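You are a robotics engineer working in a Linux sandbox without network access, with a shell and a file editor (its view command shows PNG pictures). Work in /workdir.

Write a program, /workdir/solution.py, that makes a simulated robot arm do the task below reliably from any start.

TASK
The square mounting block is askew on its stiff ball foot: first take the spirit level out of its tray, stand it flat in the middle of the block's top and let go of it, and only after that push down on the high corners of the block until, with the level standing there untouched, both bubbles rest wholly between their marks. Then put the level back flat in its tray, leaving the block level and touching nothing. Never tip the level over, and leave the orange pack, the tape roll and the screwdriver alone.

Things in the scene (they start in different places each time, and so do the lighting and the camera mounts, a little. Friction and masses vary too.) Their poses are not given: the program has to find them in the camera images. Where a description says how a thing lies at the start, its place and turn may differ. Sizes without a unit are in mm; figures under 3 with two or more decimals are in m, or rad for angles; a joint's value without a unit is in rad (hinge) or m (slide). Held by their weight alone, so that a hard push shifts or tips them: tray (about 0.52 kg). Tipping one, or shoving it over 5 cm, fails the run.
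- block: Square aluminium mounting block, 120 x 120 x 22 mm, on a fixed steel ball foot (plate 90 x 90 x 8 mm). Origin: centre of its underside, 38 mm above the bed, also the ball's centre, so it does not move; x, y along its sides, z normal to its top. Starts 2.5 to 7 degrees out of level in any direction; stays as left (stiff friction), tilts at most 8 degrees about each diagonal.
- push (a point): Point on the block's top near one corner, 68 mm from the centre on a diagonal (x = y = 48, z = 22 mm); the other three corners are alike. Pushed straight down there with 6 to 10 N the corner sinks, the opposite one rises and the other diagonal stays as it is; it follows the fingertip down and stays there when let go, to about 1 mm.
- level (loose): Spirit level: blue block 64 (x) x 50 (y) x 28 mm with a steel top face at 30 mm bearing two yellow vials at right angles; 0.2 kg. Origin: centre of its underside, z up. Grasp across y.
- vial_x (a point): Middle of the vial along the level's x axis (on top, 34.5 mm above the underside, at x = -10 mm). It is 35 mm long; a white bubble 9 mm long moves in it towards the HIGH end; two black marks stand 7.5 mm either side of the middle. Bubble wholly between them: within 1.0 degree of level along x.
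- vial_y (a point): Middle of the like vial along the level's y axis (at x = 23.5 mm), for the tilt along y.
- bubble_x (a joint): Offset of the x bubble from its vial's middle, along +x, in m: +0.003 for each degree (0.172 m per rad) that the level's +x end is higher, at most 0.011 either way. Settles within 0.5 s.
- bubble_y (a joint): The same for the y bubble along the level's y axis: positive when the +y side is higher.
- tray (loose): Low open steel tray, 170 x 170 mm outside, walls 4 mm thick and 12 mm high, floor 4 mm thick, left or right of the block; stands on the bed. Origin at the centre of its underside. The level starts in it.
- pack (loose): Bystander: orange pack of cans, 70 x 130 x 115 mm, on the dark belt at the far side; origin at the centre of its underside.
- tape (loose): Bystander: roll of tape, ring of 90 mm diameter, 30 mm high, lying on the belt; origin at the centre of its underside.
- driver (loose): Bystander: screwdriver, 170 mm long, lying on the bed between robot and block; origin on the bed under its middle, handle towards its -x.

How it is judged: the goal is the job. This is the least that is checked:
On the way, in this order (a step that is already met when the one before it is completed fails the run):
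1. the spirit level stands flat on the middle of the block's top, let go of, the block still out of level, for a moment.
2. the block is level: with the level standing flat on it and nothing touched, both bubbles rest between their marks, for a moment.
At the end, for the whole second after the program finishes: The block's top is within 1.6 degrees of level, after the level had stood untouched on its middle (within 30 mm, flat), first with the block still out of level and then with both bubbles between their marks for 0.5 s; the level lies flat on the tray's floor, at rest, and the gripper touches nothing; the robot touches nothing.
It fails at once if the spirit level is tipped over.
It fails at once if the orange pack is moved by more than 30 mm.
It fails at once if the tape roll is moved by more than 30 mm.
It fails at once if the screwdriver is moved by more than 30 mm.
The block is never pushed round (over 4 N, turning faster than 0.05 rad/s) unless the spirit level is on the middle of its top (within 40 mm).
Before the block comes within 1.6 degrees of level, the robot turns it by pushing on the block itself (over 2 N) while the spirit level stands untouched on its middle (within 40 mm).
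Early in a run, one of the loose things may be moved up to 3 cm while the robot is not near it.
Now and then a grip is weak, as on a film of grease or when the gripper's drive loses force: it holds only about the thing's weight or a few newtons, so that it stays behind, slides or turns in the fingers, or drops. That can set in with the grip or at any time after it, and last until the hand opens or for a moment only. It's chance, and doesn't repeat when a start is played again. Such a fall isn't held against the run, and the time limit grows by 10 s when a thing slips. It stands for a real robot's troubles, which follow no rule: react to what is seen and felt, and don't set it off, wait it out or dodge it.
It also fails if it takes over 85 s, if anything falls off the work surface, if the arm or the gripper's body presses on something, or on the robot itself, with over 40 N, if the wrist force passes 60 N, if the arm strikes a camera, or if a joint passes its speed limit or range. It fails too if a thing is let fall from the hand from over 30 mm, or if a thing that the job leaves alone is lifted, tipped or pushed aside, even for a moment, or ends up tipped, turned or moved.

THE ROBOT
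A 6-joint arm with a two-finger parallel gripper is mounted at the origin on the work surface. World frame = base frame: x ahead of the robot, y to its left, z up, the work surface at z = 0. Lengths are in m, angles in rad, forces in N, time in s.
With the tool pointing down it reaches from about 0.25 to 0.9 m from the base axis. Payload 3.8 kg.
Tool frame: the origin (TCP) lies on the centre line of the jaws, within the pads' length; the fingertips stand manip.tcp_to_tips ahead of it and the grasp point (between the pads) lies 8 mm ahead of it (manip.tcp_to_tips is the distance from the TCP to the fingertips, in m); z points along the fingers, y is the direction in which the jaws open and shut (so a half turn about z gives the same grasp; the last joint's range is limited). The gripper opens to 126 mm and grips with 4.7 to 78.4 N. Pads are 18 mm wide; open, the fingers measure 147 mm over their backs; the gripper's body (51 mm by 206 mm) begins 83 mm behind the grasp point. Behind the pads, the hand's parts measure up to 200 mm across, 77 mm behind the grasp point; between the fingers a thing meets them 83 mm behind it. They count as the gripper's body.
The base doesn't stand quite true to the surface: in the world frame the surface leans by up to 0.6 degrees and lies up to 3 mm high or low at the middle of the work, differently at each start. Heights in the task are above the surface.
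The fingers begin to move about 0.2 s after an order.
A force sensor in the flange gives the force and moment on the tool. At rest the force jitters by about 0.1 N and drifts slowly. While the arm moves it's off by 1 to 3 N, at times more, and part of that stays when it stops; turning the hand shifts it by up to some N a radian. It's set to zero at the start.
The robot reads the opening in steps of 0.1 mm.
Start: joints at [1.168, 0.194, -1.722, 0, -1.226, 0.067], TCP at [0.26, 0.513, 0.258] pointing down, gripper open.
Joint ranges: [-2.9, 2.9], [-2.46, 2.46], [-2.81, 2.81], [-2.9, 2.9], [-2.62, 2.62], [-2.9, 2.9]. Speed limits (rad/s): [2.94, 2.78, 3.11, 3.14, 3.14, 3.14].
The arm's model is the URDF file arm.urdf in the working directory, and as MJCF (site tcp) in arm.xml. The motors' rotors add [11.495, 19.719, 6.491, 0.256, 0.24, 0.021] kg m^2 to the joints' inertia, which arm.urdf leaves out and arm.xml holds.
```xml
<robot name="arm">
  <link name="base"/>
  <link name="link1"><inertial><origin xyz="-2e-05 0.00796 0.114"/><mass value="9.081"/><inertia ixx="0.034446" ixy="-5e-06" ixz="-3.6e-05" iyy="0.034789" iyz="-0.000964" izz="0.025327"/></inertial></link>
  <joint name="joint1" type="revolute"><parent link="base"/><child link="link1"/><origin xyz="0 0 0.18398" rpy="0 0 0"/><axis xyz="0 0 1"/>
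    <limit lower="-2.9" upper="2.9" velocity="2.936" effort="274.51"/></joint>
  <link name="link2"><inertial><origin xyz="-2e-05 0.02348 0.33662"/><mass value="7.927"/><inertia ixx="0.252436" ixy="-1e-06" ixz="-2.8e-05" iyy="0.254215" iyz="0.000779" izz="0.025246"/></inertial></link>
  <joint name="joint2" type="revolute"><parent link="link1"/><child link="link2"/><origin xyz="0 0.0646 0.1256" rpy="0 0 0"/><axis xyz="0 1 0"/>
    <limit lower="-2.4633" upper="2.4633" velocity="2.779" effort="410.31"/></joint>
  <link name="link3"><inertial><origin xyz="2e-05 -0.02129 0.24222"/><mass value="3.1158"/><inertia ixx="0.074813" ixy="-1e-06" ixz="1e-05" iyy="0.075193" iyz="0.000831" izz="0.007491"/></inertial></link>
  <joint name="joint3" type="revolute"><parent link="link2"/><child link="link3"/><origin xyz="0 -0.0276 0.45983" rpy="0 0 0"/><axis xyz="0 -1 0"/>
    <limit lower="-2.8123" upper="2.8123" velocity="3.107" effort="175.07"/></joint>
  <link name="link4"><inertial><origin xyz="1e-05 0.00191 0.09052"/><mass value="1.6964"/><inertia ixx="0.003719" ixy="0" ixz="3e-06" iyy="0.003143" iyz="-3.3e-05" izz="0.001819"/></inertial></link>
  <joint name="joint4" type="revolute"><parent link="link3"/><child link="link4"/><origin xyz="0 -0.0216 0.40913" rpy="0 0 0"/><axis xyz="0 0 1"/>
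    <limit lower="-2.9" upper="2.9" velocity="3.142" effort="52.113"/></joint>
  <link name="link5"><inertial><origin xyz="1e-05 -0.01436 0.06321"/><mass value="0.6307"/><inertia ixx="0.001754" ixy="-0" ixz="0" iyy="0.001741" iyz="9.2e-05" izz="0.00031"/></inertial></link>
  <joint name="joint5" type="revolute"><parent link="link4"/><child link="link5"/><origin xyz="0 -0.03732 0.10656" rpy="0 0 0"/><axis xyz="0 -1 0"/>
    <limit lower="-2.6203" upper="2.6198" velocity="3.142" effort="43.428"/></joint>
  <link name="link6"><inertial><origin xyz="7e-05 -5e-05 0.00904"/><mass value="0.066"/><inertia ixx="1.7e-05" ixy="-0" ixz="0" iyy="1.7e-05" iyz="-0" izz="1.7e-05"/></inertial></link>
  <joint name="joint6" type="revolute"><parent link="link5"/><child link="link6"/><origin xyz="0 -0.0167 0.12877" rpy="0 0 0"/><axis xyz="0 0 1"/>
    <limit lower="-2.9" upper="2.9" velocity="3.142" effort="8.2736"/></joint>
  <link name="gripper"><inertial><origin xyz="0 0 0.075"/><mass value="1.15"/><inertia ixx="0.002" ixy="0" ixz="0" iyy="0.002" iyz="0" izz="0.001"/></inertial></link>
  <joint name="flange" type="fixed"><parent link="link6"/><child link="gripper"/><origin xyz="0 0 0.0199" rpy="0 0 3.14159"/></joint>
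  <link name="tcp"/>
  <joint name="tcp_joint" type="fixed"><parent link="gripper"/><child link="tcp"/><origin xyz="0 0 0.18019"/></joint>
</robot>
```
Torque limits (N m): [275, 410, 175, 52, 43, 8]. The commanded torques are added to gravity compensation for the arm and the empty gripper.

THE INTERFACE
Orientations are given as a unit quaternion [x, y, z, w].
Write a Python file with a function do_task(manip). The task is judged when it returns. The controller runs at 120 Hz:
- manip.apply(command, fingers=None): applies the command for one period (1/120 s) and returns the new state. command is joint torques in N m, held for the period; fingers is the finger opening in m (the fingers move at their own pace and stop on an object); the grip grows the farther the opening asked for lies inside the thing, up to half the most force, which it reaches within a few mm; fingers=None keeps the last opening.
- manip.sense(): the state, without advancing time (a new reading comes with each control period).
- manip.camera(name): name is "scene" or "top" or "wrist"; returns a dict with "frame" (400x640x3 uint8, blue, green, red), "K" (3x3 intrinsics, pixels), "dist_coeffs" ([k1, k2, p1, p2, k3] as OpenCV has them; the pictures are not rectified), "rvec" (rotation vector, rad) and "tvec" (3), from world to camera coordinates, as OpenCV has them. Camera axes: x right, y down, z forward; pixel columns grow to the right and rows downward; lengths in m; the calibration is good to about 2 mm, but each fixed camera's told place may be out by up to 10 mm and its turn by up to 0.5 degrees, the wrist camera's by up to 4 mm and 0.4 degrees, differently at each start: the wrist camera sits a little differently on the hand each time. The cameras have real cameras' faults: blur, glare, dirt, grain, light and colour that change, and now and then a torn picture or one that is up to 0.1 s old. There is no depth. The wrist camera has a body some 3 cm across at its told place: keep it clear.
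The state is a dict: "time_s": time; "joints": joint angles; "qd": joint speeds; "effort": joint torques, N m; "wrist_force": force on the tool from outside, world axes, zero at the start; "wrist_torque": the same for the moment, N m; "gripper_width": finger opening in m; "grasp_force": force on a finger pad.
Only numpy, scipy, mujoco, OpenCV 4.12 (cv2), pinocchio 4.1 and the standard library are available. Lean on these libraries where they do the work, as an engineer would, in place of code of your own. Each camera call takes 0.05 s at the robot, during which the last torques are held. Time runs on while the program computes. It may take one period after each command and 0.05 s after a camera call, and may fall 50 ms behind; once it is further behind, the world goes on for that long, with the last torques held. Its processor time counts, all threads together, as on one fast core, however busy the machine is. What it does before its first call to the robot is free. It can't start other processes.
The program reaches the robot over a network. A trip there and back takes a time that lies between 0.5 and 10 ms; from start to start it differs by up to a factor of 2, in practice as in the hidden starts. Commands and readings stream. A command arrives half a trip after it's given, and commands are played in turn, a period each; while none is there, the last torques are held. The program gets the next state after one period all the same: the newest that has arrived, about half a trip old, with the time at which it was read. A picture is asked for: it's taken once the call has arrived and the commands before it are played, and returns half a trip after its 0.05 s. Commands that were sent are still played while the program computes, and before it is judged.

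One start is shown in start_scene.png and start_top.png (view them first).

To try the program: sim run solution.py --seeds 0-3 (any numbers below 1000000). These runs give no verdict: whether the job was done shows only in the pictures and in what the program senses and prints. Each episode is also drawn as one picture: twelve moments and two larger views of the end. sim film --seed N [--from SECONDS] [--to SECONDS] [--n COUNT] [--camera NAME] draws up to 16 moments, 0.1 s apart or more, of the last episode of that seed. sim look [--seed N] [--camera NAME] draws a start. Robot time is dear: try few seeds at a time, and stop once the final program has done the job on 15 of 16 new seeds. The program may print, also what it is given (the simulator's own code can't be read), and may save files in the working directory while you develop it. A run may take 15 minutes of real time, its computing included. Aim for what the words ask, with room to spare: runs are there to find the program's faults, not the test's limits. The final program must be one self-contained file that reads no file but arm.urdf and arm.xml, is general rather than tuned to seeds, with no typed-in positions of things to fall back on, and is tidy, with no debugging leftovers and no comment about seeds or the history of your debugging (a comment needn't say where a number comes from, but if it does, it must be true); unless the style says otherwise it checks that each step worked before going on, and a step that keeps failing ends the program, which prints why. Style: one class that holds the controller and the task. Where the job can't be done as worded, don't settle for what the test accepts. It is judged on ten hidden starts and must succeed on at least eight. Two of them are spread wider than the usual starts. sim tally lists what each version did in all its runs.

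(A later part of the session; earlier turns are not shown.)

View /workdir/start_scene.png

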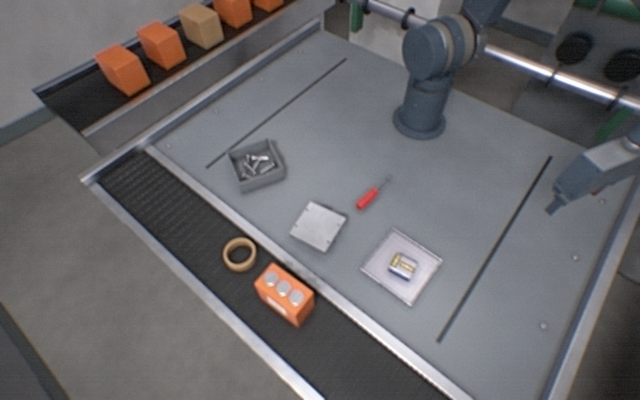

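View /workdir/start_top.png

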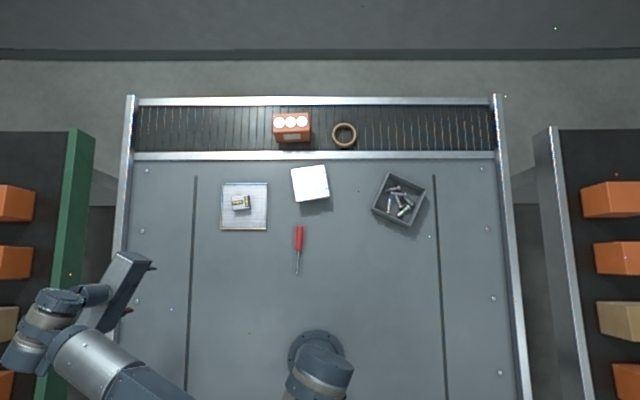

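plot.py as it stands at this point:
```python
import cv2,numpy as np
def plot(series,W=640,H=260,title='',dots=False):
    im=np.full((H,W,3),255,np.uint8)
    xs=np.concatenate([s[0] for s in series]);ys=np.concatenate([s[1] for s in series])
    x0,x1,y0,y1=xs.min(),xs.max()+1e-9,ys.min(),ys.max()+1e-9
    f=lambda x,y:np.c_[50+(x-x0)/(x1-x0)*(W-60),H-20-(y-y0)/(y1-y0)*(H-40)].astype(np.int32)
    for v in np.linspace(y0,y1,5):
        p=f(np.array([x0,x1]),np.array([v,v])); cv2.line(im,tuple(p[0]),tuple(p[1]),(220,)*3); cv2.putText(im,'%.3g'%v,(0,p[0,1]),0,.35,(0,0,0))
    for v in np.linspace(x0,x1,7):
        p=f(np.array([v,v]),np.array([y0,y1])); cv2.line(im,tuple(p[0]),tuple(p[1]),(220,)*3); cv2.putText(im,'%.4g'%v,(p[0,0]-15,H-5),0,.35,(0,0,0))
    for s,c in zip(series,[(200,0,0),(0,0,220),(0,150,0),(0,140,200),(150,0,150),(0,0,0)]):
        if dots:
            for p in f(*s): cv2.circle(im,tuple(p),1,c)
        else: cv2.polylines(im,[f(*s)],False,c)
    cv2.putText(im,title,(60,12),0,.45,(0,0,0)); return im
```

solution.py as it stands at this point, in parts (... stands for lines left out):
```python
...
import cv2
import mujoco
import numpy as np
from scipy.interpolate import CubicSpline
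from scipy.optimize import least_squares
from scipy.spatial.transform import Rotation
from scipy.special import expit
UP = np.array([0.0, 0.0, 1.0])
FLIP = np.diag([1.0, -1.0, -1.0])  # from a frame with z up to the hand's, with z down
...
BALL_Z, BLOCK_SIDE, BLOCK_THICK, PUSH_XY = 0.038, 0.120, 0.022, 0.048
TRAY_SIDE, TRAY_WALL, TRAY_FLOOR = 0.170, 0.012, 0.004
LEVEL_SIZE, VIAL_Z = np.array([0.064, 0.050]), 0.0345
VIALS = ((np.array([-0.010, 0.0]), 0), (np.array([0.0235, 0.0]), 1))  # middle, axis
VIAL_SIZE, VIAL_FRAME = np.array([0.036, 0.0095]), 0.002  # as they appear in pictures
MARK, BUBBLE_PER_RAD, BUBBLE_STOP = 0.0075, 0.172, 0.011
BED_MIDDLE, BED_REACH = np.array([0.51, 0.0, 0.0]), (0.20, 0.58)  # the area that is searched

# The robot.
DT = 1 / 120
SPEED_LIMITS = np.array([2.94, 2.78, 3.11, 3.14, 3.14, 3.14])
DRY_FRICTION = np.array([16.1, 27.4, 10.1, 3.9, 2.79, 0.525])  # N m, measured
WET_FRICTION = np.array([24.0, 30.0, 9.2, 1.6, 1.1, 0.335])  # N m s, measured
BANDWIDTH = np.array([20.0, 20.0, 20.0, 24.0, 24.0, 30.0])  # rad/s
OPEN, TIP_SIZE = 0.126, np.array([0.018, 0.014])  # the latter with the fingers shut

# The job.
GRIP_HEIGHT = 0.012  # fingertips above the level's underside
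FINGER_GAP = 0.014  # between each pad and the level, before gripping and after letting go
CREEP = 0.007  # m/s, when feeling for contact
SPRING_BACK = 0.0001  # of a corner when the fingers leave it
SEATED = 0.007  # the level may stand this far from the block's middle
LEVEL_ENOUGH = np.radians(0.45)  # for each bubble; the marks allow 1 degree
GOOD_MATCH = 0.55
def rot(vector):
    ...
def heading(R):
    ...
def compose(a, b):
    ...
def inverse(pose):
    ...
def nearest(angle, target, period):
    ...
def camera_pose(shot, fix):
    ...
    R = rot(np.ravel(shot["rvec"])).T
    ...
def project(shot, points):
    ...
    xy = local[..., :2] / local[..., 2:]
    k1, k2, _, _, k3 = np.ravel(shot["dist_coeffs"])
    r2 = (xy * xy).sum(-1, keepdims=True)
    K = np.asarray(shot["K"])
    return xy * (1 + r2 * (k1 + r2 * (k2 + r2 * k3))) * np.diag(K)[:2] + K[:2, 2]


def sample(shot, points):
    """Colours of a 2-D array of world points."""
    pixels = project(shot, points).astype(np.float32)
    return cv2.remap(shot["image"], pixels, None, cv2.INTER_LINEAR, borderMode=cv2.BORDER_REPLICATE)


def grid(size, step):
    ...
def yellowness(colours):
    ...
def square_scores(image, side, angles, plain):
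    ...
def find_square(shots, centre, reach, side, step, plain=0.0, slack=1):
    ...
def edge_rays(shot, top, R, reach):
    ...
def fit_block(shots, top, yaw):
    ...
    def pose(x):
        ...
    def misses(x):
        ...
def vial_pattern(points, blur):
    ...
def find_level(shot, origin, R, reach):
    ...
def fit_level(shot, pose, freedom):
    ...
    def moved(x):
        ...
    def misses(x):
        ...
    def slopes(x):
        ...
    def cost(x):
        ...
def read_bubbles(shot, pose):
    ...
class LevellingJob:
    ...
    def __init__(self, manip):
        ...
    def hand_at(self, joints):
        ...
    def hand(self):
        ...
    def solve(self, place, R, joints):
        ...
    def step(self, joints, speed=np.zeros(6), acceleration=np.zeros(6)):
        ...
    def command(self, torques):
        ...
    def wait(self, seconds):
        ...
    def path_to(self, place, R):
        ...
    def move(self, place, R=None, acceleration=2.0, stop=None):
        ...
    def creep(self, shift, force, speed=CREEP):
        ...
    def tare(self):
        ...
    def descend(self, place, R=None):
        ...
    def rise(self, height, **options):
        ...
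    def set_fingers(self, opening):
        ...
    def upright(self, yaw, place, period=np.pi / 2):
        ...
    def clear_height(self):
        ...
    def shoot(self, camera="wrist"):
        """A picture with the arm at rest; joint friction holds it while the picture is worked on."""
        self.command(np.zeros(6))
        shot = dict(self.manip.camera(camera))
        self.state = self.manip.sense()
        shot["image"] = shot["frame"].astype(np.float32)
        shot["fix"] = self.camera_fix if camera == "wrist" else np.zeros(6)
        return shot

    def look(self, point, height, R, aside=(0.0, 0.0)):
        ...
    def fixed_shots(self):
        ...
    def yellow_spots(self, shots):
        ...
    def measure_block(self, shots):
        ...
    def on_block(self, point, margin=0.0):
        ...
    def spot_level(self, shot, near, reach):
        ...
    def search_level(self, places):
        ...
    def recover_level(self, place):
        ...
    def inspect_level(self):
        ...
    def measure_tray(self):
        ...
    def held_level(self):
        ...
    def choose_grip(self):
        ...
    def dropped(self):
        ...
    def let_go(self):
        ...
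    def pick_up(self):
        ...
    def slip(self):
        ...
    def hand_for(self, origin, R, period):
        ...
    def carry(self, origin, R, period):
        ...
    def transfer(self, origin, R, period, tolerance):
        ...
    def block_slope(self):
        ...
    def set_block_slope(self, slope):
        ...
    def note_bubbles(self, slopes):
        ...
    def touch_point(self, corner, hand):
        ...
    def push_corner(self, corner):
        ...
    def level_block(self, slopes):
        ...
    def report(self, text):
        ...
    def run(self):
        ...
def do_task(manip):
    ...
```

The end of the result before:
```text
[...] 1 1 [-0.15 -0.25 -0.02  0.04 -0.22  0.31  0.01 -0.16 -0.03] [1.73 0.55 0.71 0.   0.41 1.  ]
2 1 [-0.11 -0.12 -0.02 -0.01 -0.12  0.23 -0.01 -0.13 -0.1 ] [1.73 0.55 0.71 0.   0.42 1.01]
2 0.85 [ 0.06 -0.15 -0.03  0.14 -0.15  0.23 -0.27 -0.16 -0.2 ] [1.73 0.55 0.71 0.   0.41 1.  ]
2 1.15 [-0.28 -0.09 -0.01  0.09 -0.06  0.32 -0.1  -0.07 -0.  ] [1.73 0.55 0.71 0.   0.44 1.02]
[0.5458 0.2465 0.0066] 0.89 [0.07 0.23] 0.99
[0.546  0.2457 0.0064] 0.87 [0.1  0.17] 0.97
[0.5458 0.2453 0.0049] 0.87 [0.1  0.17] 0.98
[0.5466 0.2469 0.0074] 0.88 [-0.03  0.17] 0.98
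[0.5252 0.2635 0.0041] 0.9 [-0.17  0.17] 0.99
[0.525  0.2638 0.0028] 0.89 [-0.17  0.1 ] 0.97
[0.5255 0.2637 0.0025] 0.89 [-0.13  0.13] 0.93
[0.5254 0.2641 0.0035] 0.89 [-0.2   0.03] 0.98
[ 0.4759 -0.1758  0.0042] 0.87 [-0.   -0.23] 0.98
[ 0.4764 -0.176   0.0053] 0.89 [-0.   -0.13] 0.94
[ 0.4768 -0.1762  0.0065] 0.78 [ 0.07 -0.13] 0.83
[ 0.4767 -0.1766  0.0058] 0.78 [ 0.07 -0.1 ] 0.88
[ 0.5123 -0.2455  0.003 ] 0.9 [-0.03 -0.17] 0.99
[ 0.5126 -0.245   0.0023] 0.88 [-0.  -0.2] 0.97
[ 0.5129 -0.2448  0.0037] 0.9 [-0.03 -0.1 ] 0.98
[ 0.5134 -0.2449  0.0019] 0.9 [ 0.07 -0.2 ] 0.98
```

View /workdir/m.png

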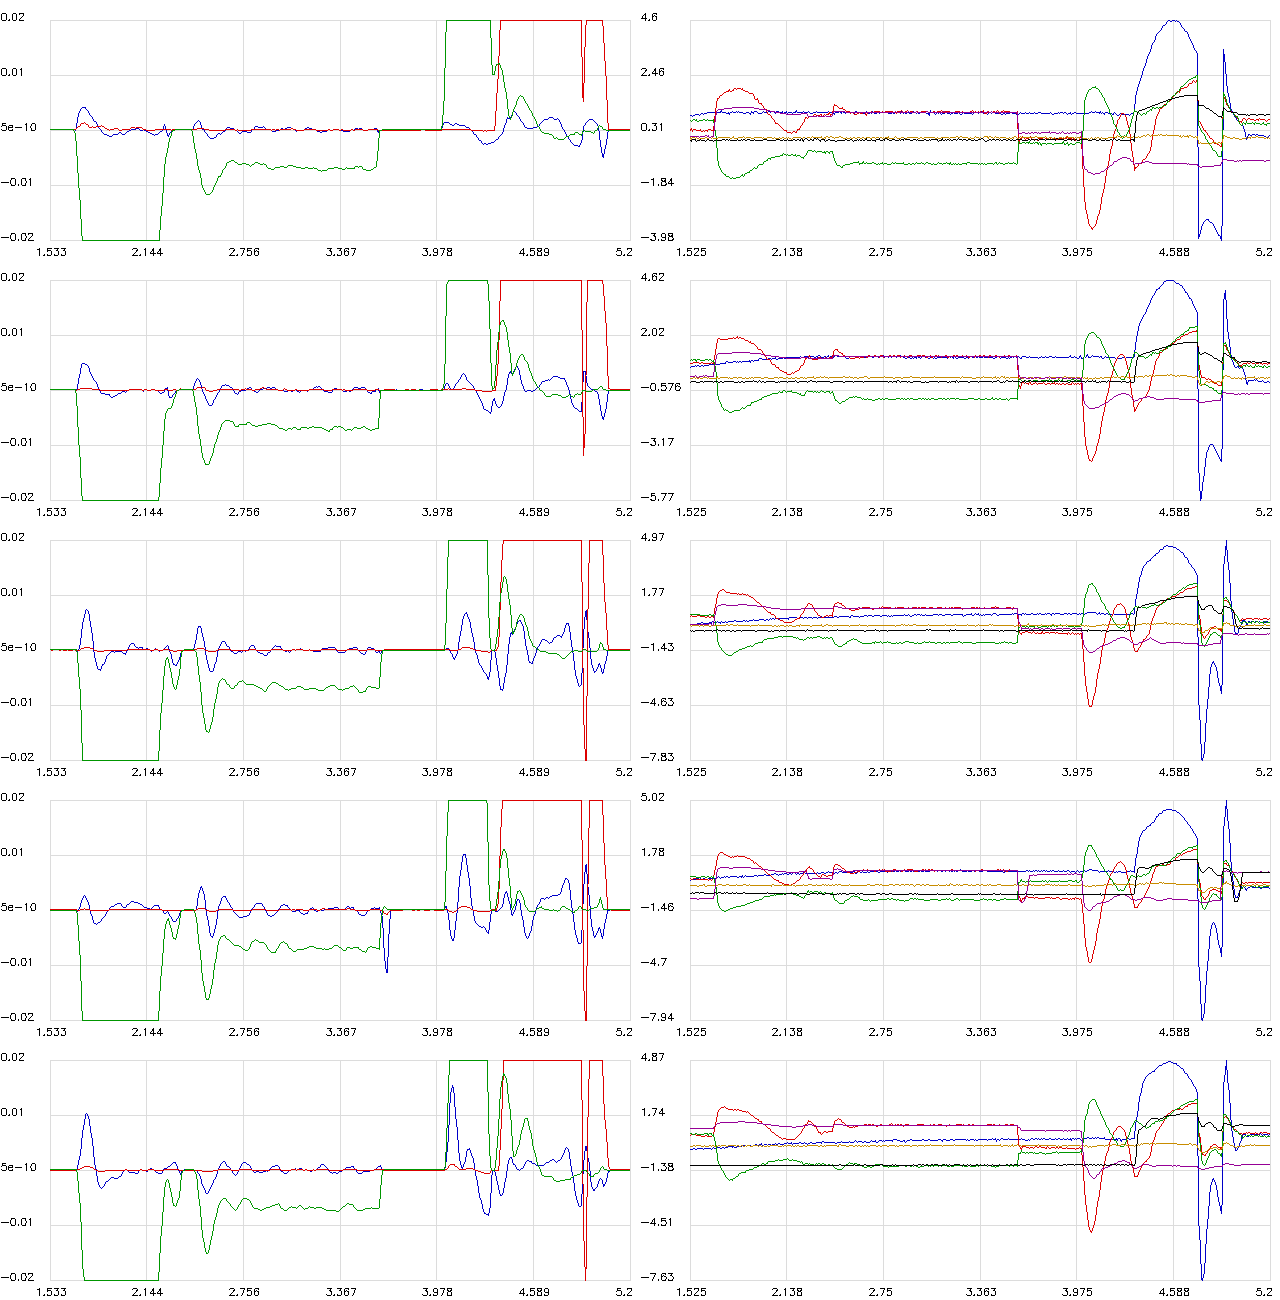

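```bash
cd /workdir; cat > t7.py <<'E'
import pickle,glob,cv2,numpy as np
np.set_printoptions(precision=4,suppress=True,linewidth=160)
for f in sorted(glob.glob('d/p2_*'))+sorted(glob.glob('d/p1_*')):
    P,L=pickle.load(open(f,'rb'))
    for c in [c for c in P if c['name']=='wrist'][:2]:
        im=c['frame'].astype(np.float32); hp=cv2.GaussianBlur(im,(0,0),1.2)-cv2.GaussianBlur(im,(0,0),4); o=[]
        for ch in (0,2):
            _,W=cv2.findTransformECC(hp[:235,:,1].copy(),hp[:235,:,ch].copy(),np.eye(2,3,dtype=np.float32),cv2.MOTION_AFFINE)
            o+=[W[0,0]-1,W[1,1]-1,*(W@[319.5,199.5,1]-[319.5,199.5])]
        print(f,np.array(o))
E
python3 t7.py
```

```text
d/p2_18682.pk [-0.0082 -0.0087  0.0138 -0.0451  0.0075  0.0083 -0.0493  0.1085]
d/p2_18682.pk [-0.0075 -0.0074 -0.0895  0.0255  0.0064  0.0058  0.1059 -0.0654]
d/p2_30432.pk [-0.0078 -0.0079 -0.03   -0.0128  0.0062  0.0069 -0.0051  0.0776]
d/p2_30432.pk [-0.0081 -0.0073 -0.0146  0.0548  0.0067  0.0064 -0.0184  0.0054]
d/p2_35697.pk [-0.0083 -0.008   0.0249  0.0102  0.0068  0.0069 -0.0301  0.0316]
d/p2_35697.pk [-0.0083 -0.0078 -0.0039 -0.0191  0.0068  0.0066 -0.0339  0.0108]
d/p2_46865.pk [-0.0083 -0.0081 -0.0262 -0.0184  0.0064  0.0088  0.055   0.232 ]
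d/p2_46865.pk [-0.0082 -0.0081  0.0248  0.009   0.0064  0.0071  0.0426  0.0349]
d/p1_18682.pk [-0.0083 -0.0083 -0.0011 -0.0165  0.0066  0.0071  0.0128  0.0233]
d/p1_18682.pk [-0.0079 -0.0073 -0.1447  0.0691  0.0064  0.0072  0.0727  0.0075]
d/p1_7791.pk [-0.008  -0.0079 -0.0037 -0.0076  0.0066  0.0067 -0.0075  0.0029]
d/p1_7791.pk [-0.0078 -0.0083 -0.0252 -0.0477  0.0066  0.0066  0.0102 -0.0076]
```

```bash
cd /workdir; python3 - <<'E'
s=open('solution.py').read()
s=s.replace('''        shot["fix"] = self.camera_fix if camera == "wrist" else np.zeros(6)
''','''        shot["fix"] = np.zeros(6)
        if camera == "wrist":
            shot.update(image=align_colours(shot["image"]), fix=self.camera_fix)
''').replace('''def sample(''','''def align_colours(image):
    """Removes the wrist lens's colour fringes, which would shift the white bubbles in their vials."""
    size = image.shape[1::-1]
    centre = (size[0] - 1) / 2, (size[1] - 1) / 2
    return cv2.merge([cv2.warpAffine(channel, cv2.getRotationMatrix2D(centre, 0, 1 / scale), size)
                      for channel, scale in zip(cv2.split(image), COLOUR_SCALES)])


def sample(''').replace("OPEN, TIP_SIZE","COLOUR_SCALES = 0.992, 1.0, 1.0067  # size of the wrist camera's blue, green and red images, measured\nOPEN, TIP_SIZE")
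open('solution.py','w').write(s)
E
cat > hook.txt <<'E'

import pickle, traceback
_cmd, _shoot, _slip, _rb, _fl = LevellingJob.command, LevellingJob.shoot, LevellingJob.slip, read_bubbles, fit_level
LOG, PICS, FITS = [], [], []
def command(self, t):
    _cmd(self, t); s = self.state
    LOG.append(np.r_[s['time_s'], self.hand()[0], self.hand_at(self.target)[0], s['wrist_force'], s['gripper_width'], s['grasp_force']])
def shoot(self, camera='wrist'):
    s = _shoot(self, camera); PICS.append({**{k: v for k, v in s.items() if k != 'image'}, 'name': camera, 't': self.state['time_s'], 'hand': self.hand()}); return s
def slip(self):
    r = _slip(self); self.report(f'   slip {r*1000:.2f} grip {self.grip[0].round(4)} seen {self.grip_seen and self.grip_seen[0].round(4)}'); return r
def read_bubbles(shot, pose):
    r = _rb(shot, pose); FITS.append(('b', len(PICS) - 1, pose, r)); return r
def fit_level(shot, pose, fr):
    r = _fl(shot, pose, fr); FITS.append(('f', len(PICS) - 1, r[0], r[1])); return r
LevellingJob.command, LevellingJob.shoot, LevellingJob.slip = command, shoot, slip
_do = do_task
def do_task(manip):
    try: _do(manip)
    finally:
        key = int(abs(PICS[1]['tvec'][0]) * 1e6); print('key', key, 'fix', (PICS[-1]['fix']*1000).round(1))
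        pickle.dump((PICS, np.array(LOG), FITS), open(f'd/r_{key}.pk', 'wb'))
E
cat solution.py hook.txt > dev.py; sim run dev.py --seeds 0
```

```text
seed 0: ran (49.6 s, 3.98 s of it while the program computed)
  peaks (forces smoothed over 0.04 s; joint_speed as a share of its limit): {'wrist_N': 6.88, 'joint_speed': 0.74}
  printed:
      5.9 s  block at [ 0.5761 -0.0669  0.0604], 3.0 deg out of level, edges fit 0.86
     12.5 s     slip 0.23 grip [-0.0002  0.      0.0123] seen [0.0037 0.0005 0.0122]
     14.9 s     slip 5.13 grip [-0.0034 -0.0006  0.0169] seen [ 0.0005 -0.0001  0.0169]
     14.9 s  the level has moved in the fingers
     20.1 s  the level stands 3.4 mm from the middle
     20.1 s  bubbles show [ 0.45 -3.66] deg, expected [-0.12 -2.97]
     22.4 s  pushing a corner down by 3.5 mm
     25.5 s  pushing a corner down by 3.1 mm
     27.9 s  bubbles show [ 0.13 -2.42] deg, expected [ 0.01 -0.01]
     30.5 s  pushing a corner down by 2.1 mm
     33.5 s  pushing a corner down by 2.2 mm
     35.6 s  bubbles show [ 0.07 -0.2 ] deg, expected [ 0. -0.]
     37.2 s  tray at [0.569 0.258 0.006], outline 0.22
     38.9 s  bubbles show [ 0.08 -0.17] deg, expected [ 0.07 -0.2 ]
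     41.5 s     slip 0.22 grip [-0.0001  0.      0.0124] seen [ 0.0012 -0.0002  0.0153]
     44.0 s     slip 0.18 grip [-0.0001  0.      0.0124] seen [ 0.0012 -0.0002  0.0153]
     48.1 s  the level stands 0.5 mm from the middle
     48.1 s  done: the block is level and the level is back in its tray
    key 18682 fix [-1.  -1.3  0.1  4.9  1.8  0.5]
seed 0 drawn, picture: /workdir/pics/film_23_0.png
1 run
```

```bash
cd /workdir; cat > show.py <<'E'
import sys,pickle
from solution import *
from plot import plot
def load(k):
    P,L,F=pickle.load(open(f'd/r_{k}.pk','rb'))
    for c in P: c['image']=align_colours(c['frame'].astype(np.float32))
    return P,L,F
if __name__=='__main__':
    P,L,F=load(sys.argv[1])
    ims=[]
    for kind,i,pose,r in F:
        if kind=='f' and r<.5: continue
        if kind=='f' and any(k=='b' and j==i for k,j,_,_ in F): continue
        im=sample(P[i],pose[0]+(grid((.08,.06),.0004)+VIAL_Z*UP)@pose[1].T).clip(0,255).astype(np.uint8)
        cv2.putText(im,'%.1f '%P[i]['t']+(f'{np.degrees(r[0]).round(1)} {r[1]:.2f}' if kind=='b' else '%.2f'%r),(2,12),0,.4,(0,0,255)); ims.append(im)
    while len(ims)%8: ims.append(ims[0]*0)
    top=np.vstack([np.hstack(ims[i:i+8]) for i in range(0,len(ims),8)]);W=top.shape[1]
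    a,b=(map(float,sys.argv[2:4])) if len(sys.argv)>2 else (0,99); L=L[(L[:,0]>a)&(L[:,0]<b)];t=L[:,0]
    cv2.imwrite('m.png',np.vstack([top,plot([(t,L[:,9])],W,title='Fz'),plot([(t,np.minimum(L[:,3],.085)),(t,np.minimum(L[:,6],.085))],W,title='z'),plot([(t,L[:,11]),(t,L[:,10]*500)],W,160,title='grip')]))
E
python3 show.py 18682 10 36
```

View /workdir/m.png

View /workdir/pics/film_23_0.png

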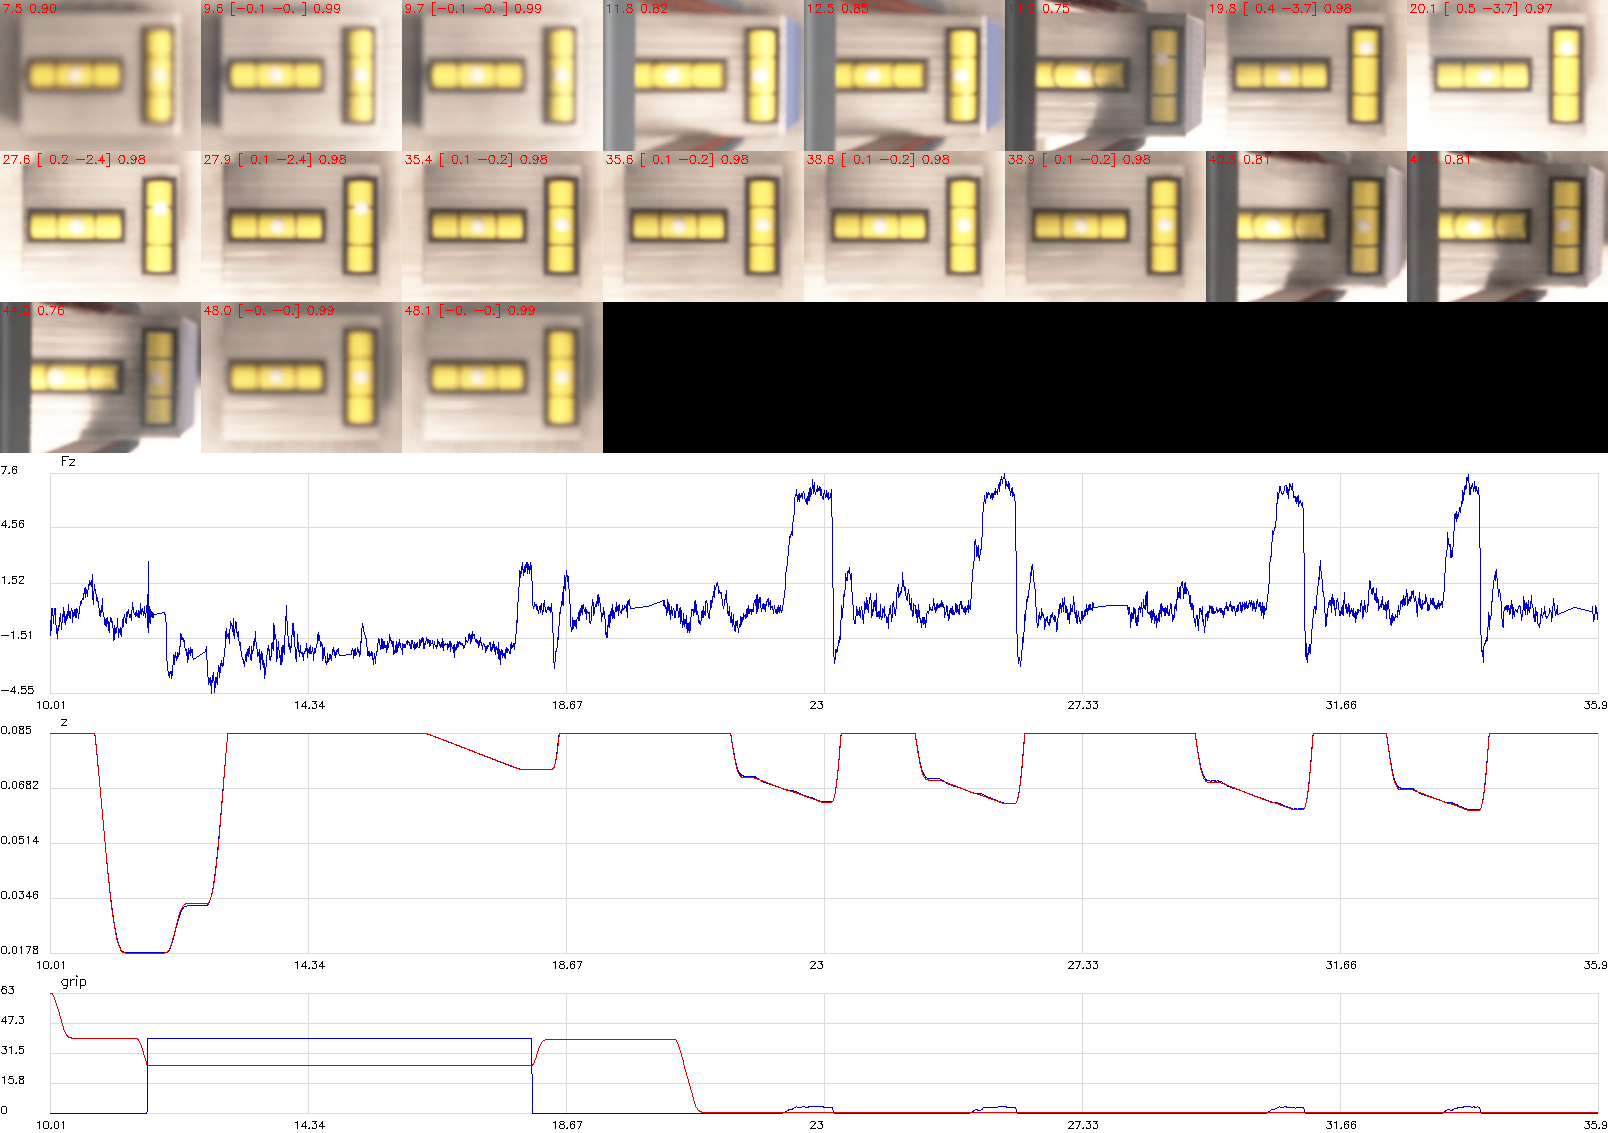

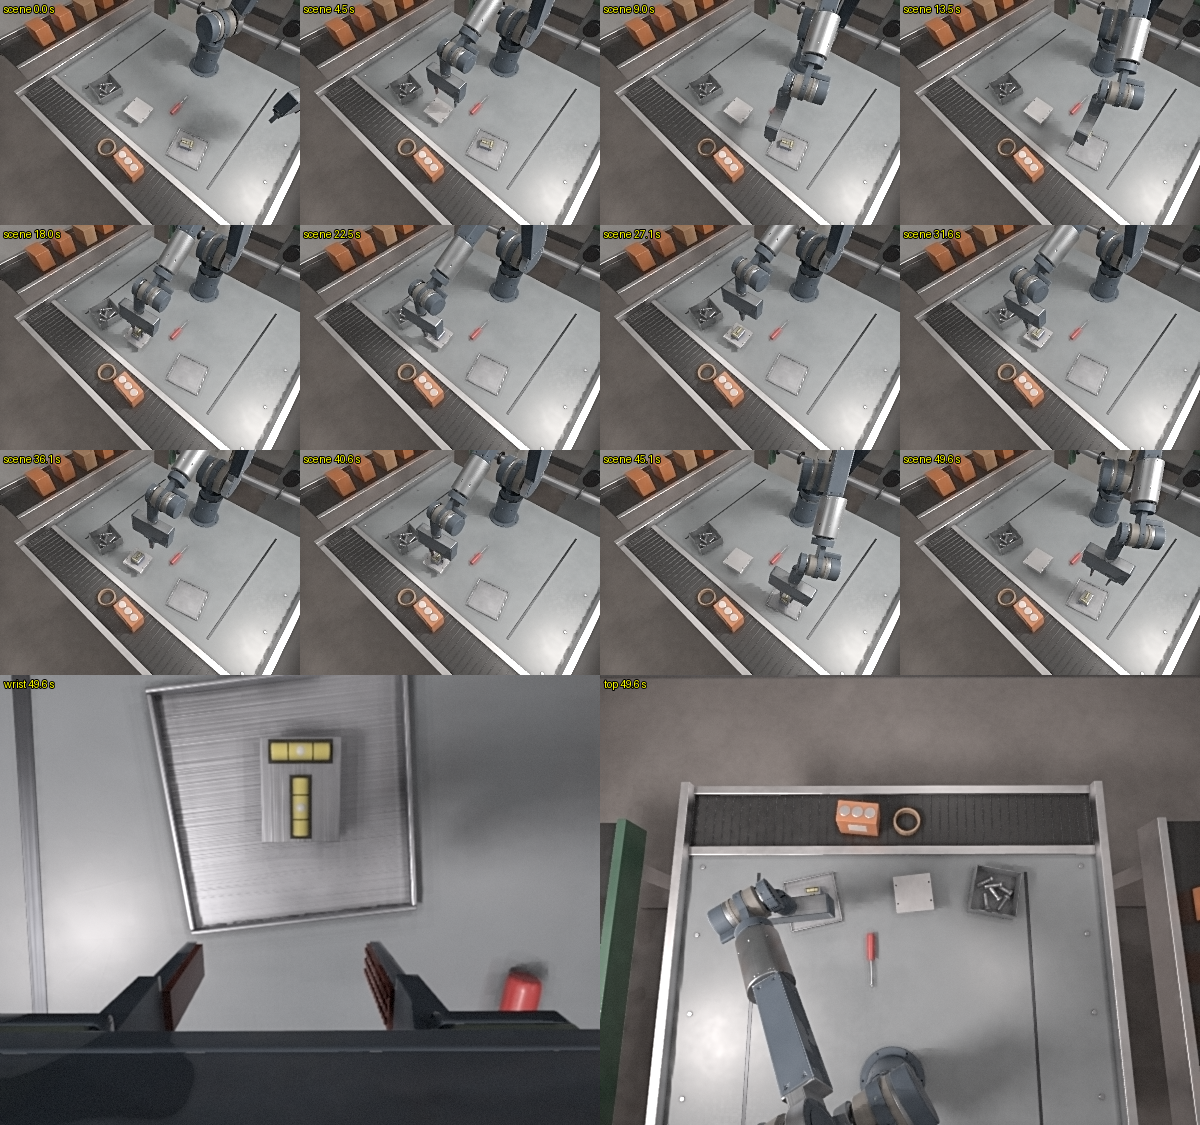

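```bash
cd /workdir; cat > t8.py <<'E'
from show import *
import glob
np.set_printoptions(precision=1,suppress=True,linewidth=160)
sets=[]
for f in sorted(glob.glob('d/p2_*')): sets.append(pickle.load(open(f,'rb'))[0][2:5])
sets.append(load(18682)[0][3:9:2])
rows=[]
for V in sets:
    for c in V: c['image']=align_colours(c['frame'].astype(np.float32)); c['fix']=np.zeros(6)
    g=camera_pose(V[0],np.zeros(6))[0]*[1,1,0]+[0,0,.06]
    top,yaw,sc=find_square(V,g,(.04,.04),.12,.003,.5,3); (p,R),fix,q=fit_block(V,top,yaw); print(np.degrees(R[:2,2]),q)
    row=[]
    for c in V:
        c['fix']=fix; G=grid((.14,.14),.0005); im=sample(c,p+G@R.T); row.append(im.clip(0,255).astype(np.uint8))
        g=im.mean(2); d=cv2.GaussianBlur(g,(0,0),5)-cv2.GaussianBlur(g,(0,0),2.5); d[abs(G).max(2)>.0555]=0;o=[]
        for k in range(4):
            i=np.unravel_index(d.argmax(),d.shape); o.append(np.r_[G[i][:2]*1e3,d[i]]); d[np.linalg.norm(G-G[i],axis=2)<.01]=0
        print(*o)
    rows.append(np.vstack(row))
cv2.imwrite('m.png',np.hstack(rows))
E
python3 t8.py
```

View /workdir/m.png

```text
[-0.3  5.2] 0.8379629629629629
[-30.  -53.5  48.4] [29.5 53.  47. ] [ 30.  -53.5  46.8] [-30.5  53.   37.2]
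[-30.5  52.5  50.5] [29.5 52.5 43.7] [-30.  -53.5  43.6] [ 30.  -53.5  35.8]
[ 30.5 -53.   51.2] [-29.5 -53.5  41. ] [30.  53.  34.5] [-30.   52.5   1.8]
[-3.8  2.2] 0.8379629629629629
[30.5 53.5 35.9] [-30.   53.5  28. ] [-30. -53.  26.] [ 30.5 -53.5  24.8]
[-30.   53.   24.1] [30.5 53.5 22.4] [ 30.5 -53.5  21. ] [-30.  -53.5  19.8]
[30.  54.  28.4] [ 30.  -52.   26.2] [-30.5 -52.   23.8] [-30.5  54.5  21.4]
[-1.1 -5.5] 0.9027777777777778
[53.  30.  33.2] [-53.5  30.   29.4] [-53.5 -30.5  29.2] [ 53.  -30.5  29. ]
[ 52.5 -30.5  35.5] [53.  30.  35.1] [-53.5  30.   34.4] [-54.  -30.5  31.5]
[53.5 30.  29. ] [-53.  -30.   27.8] [ 53.5 -30.   26.7] [-53.   30.   21.4]
[2.  4.2] 0.8518518518518519
[ 53.5 -30.5  42.7] [-53.5  30.   36.3] [-53.5 -30.5  34.9] [53. 30. 31.]
[ 53.  -30.5  48.7] [-53.5 -30.5  47.3] [53.  30.  46.3] [-53.5  30.   39.7]
[53.  31.  38.7] [-53.   30.5  31.9] [-53.5 -29.5  31.1] [ 53.  -29.   23.4]
[-0.2  2.9] 0.8518518518518519
[-30.5 -53.5  47.3] [29.  53.5 47.1] [ 30.5 -53.   46.2] [-30.5  53.   39.2]
[29.5 53.  47.8] [ 30.5 -53.5  43.6] [-30.5 -53.5  40.2] [-30.5  52.5  30.8]
[ 30.5 -53.   49. ] [-30.5 -53.5  47.7] [29.5 53.  42.9] [-30.5  52.5  18.1]
```

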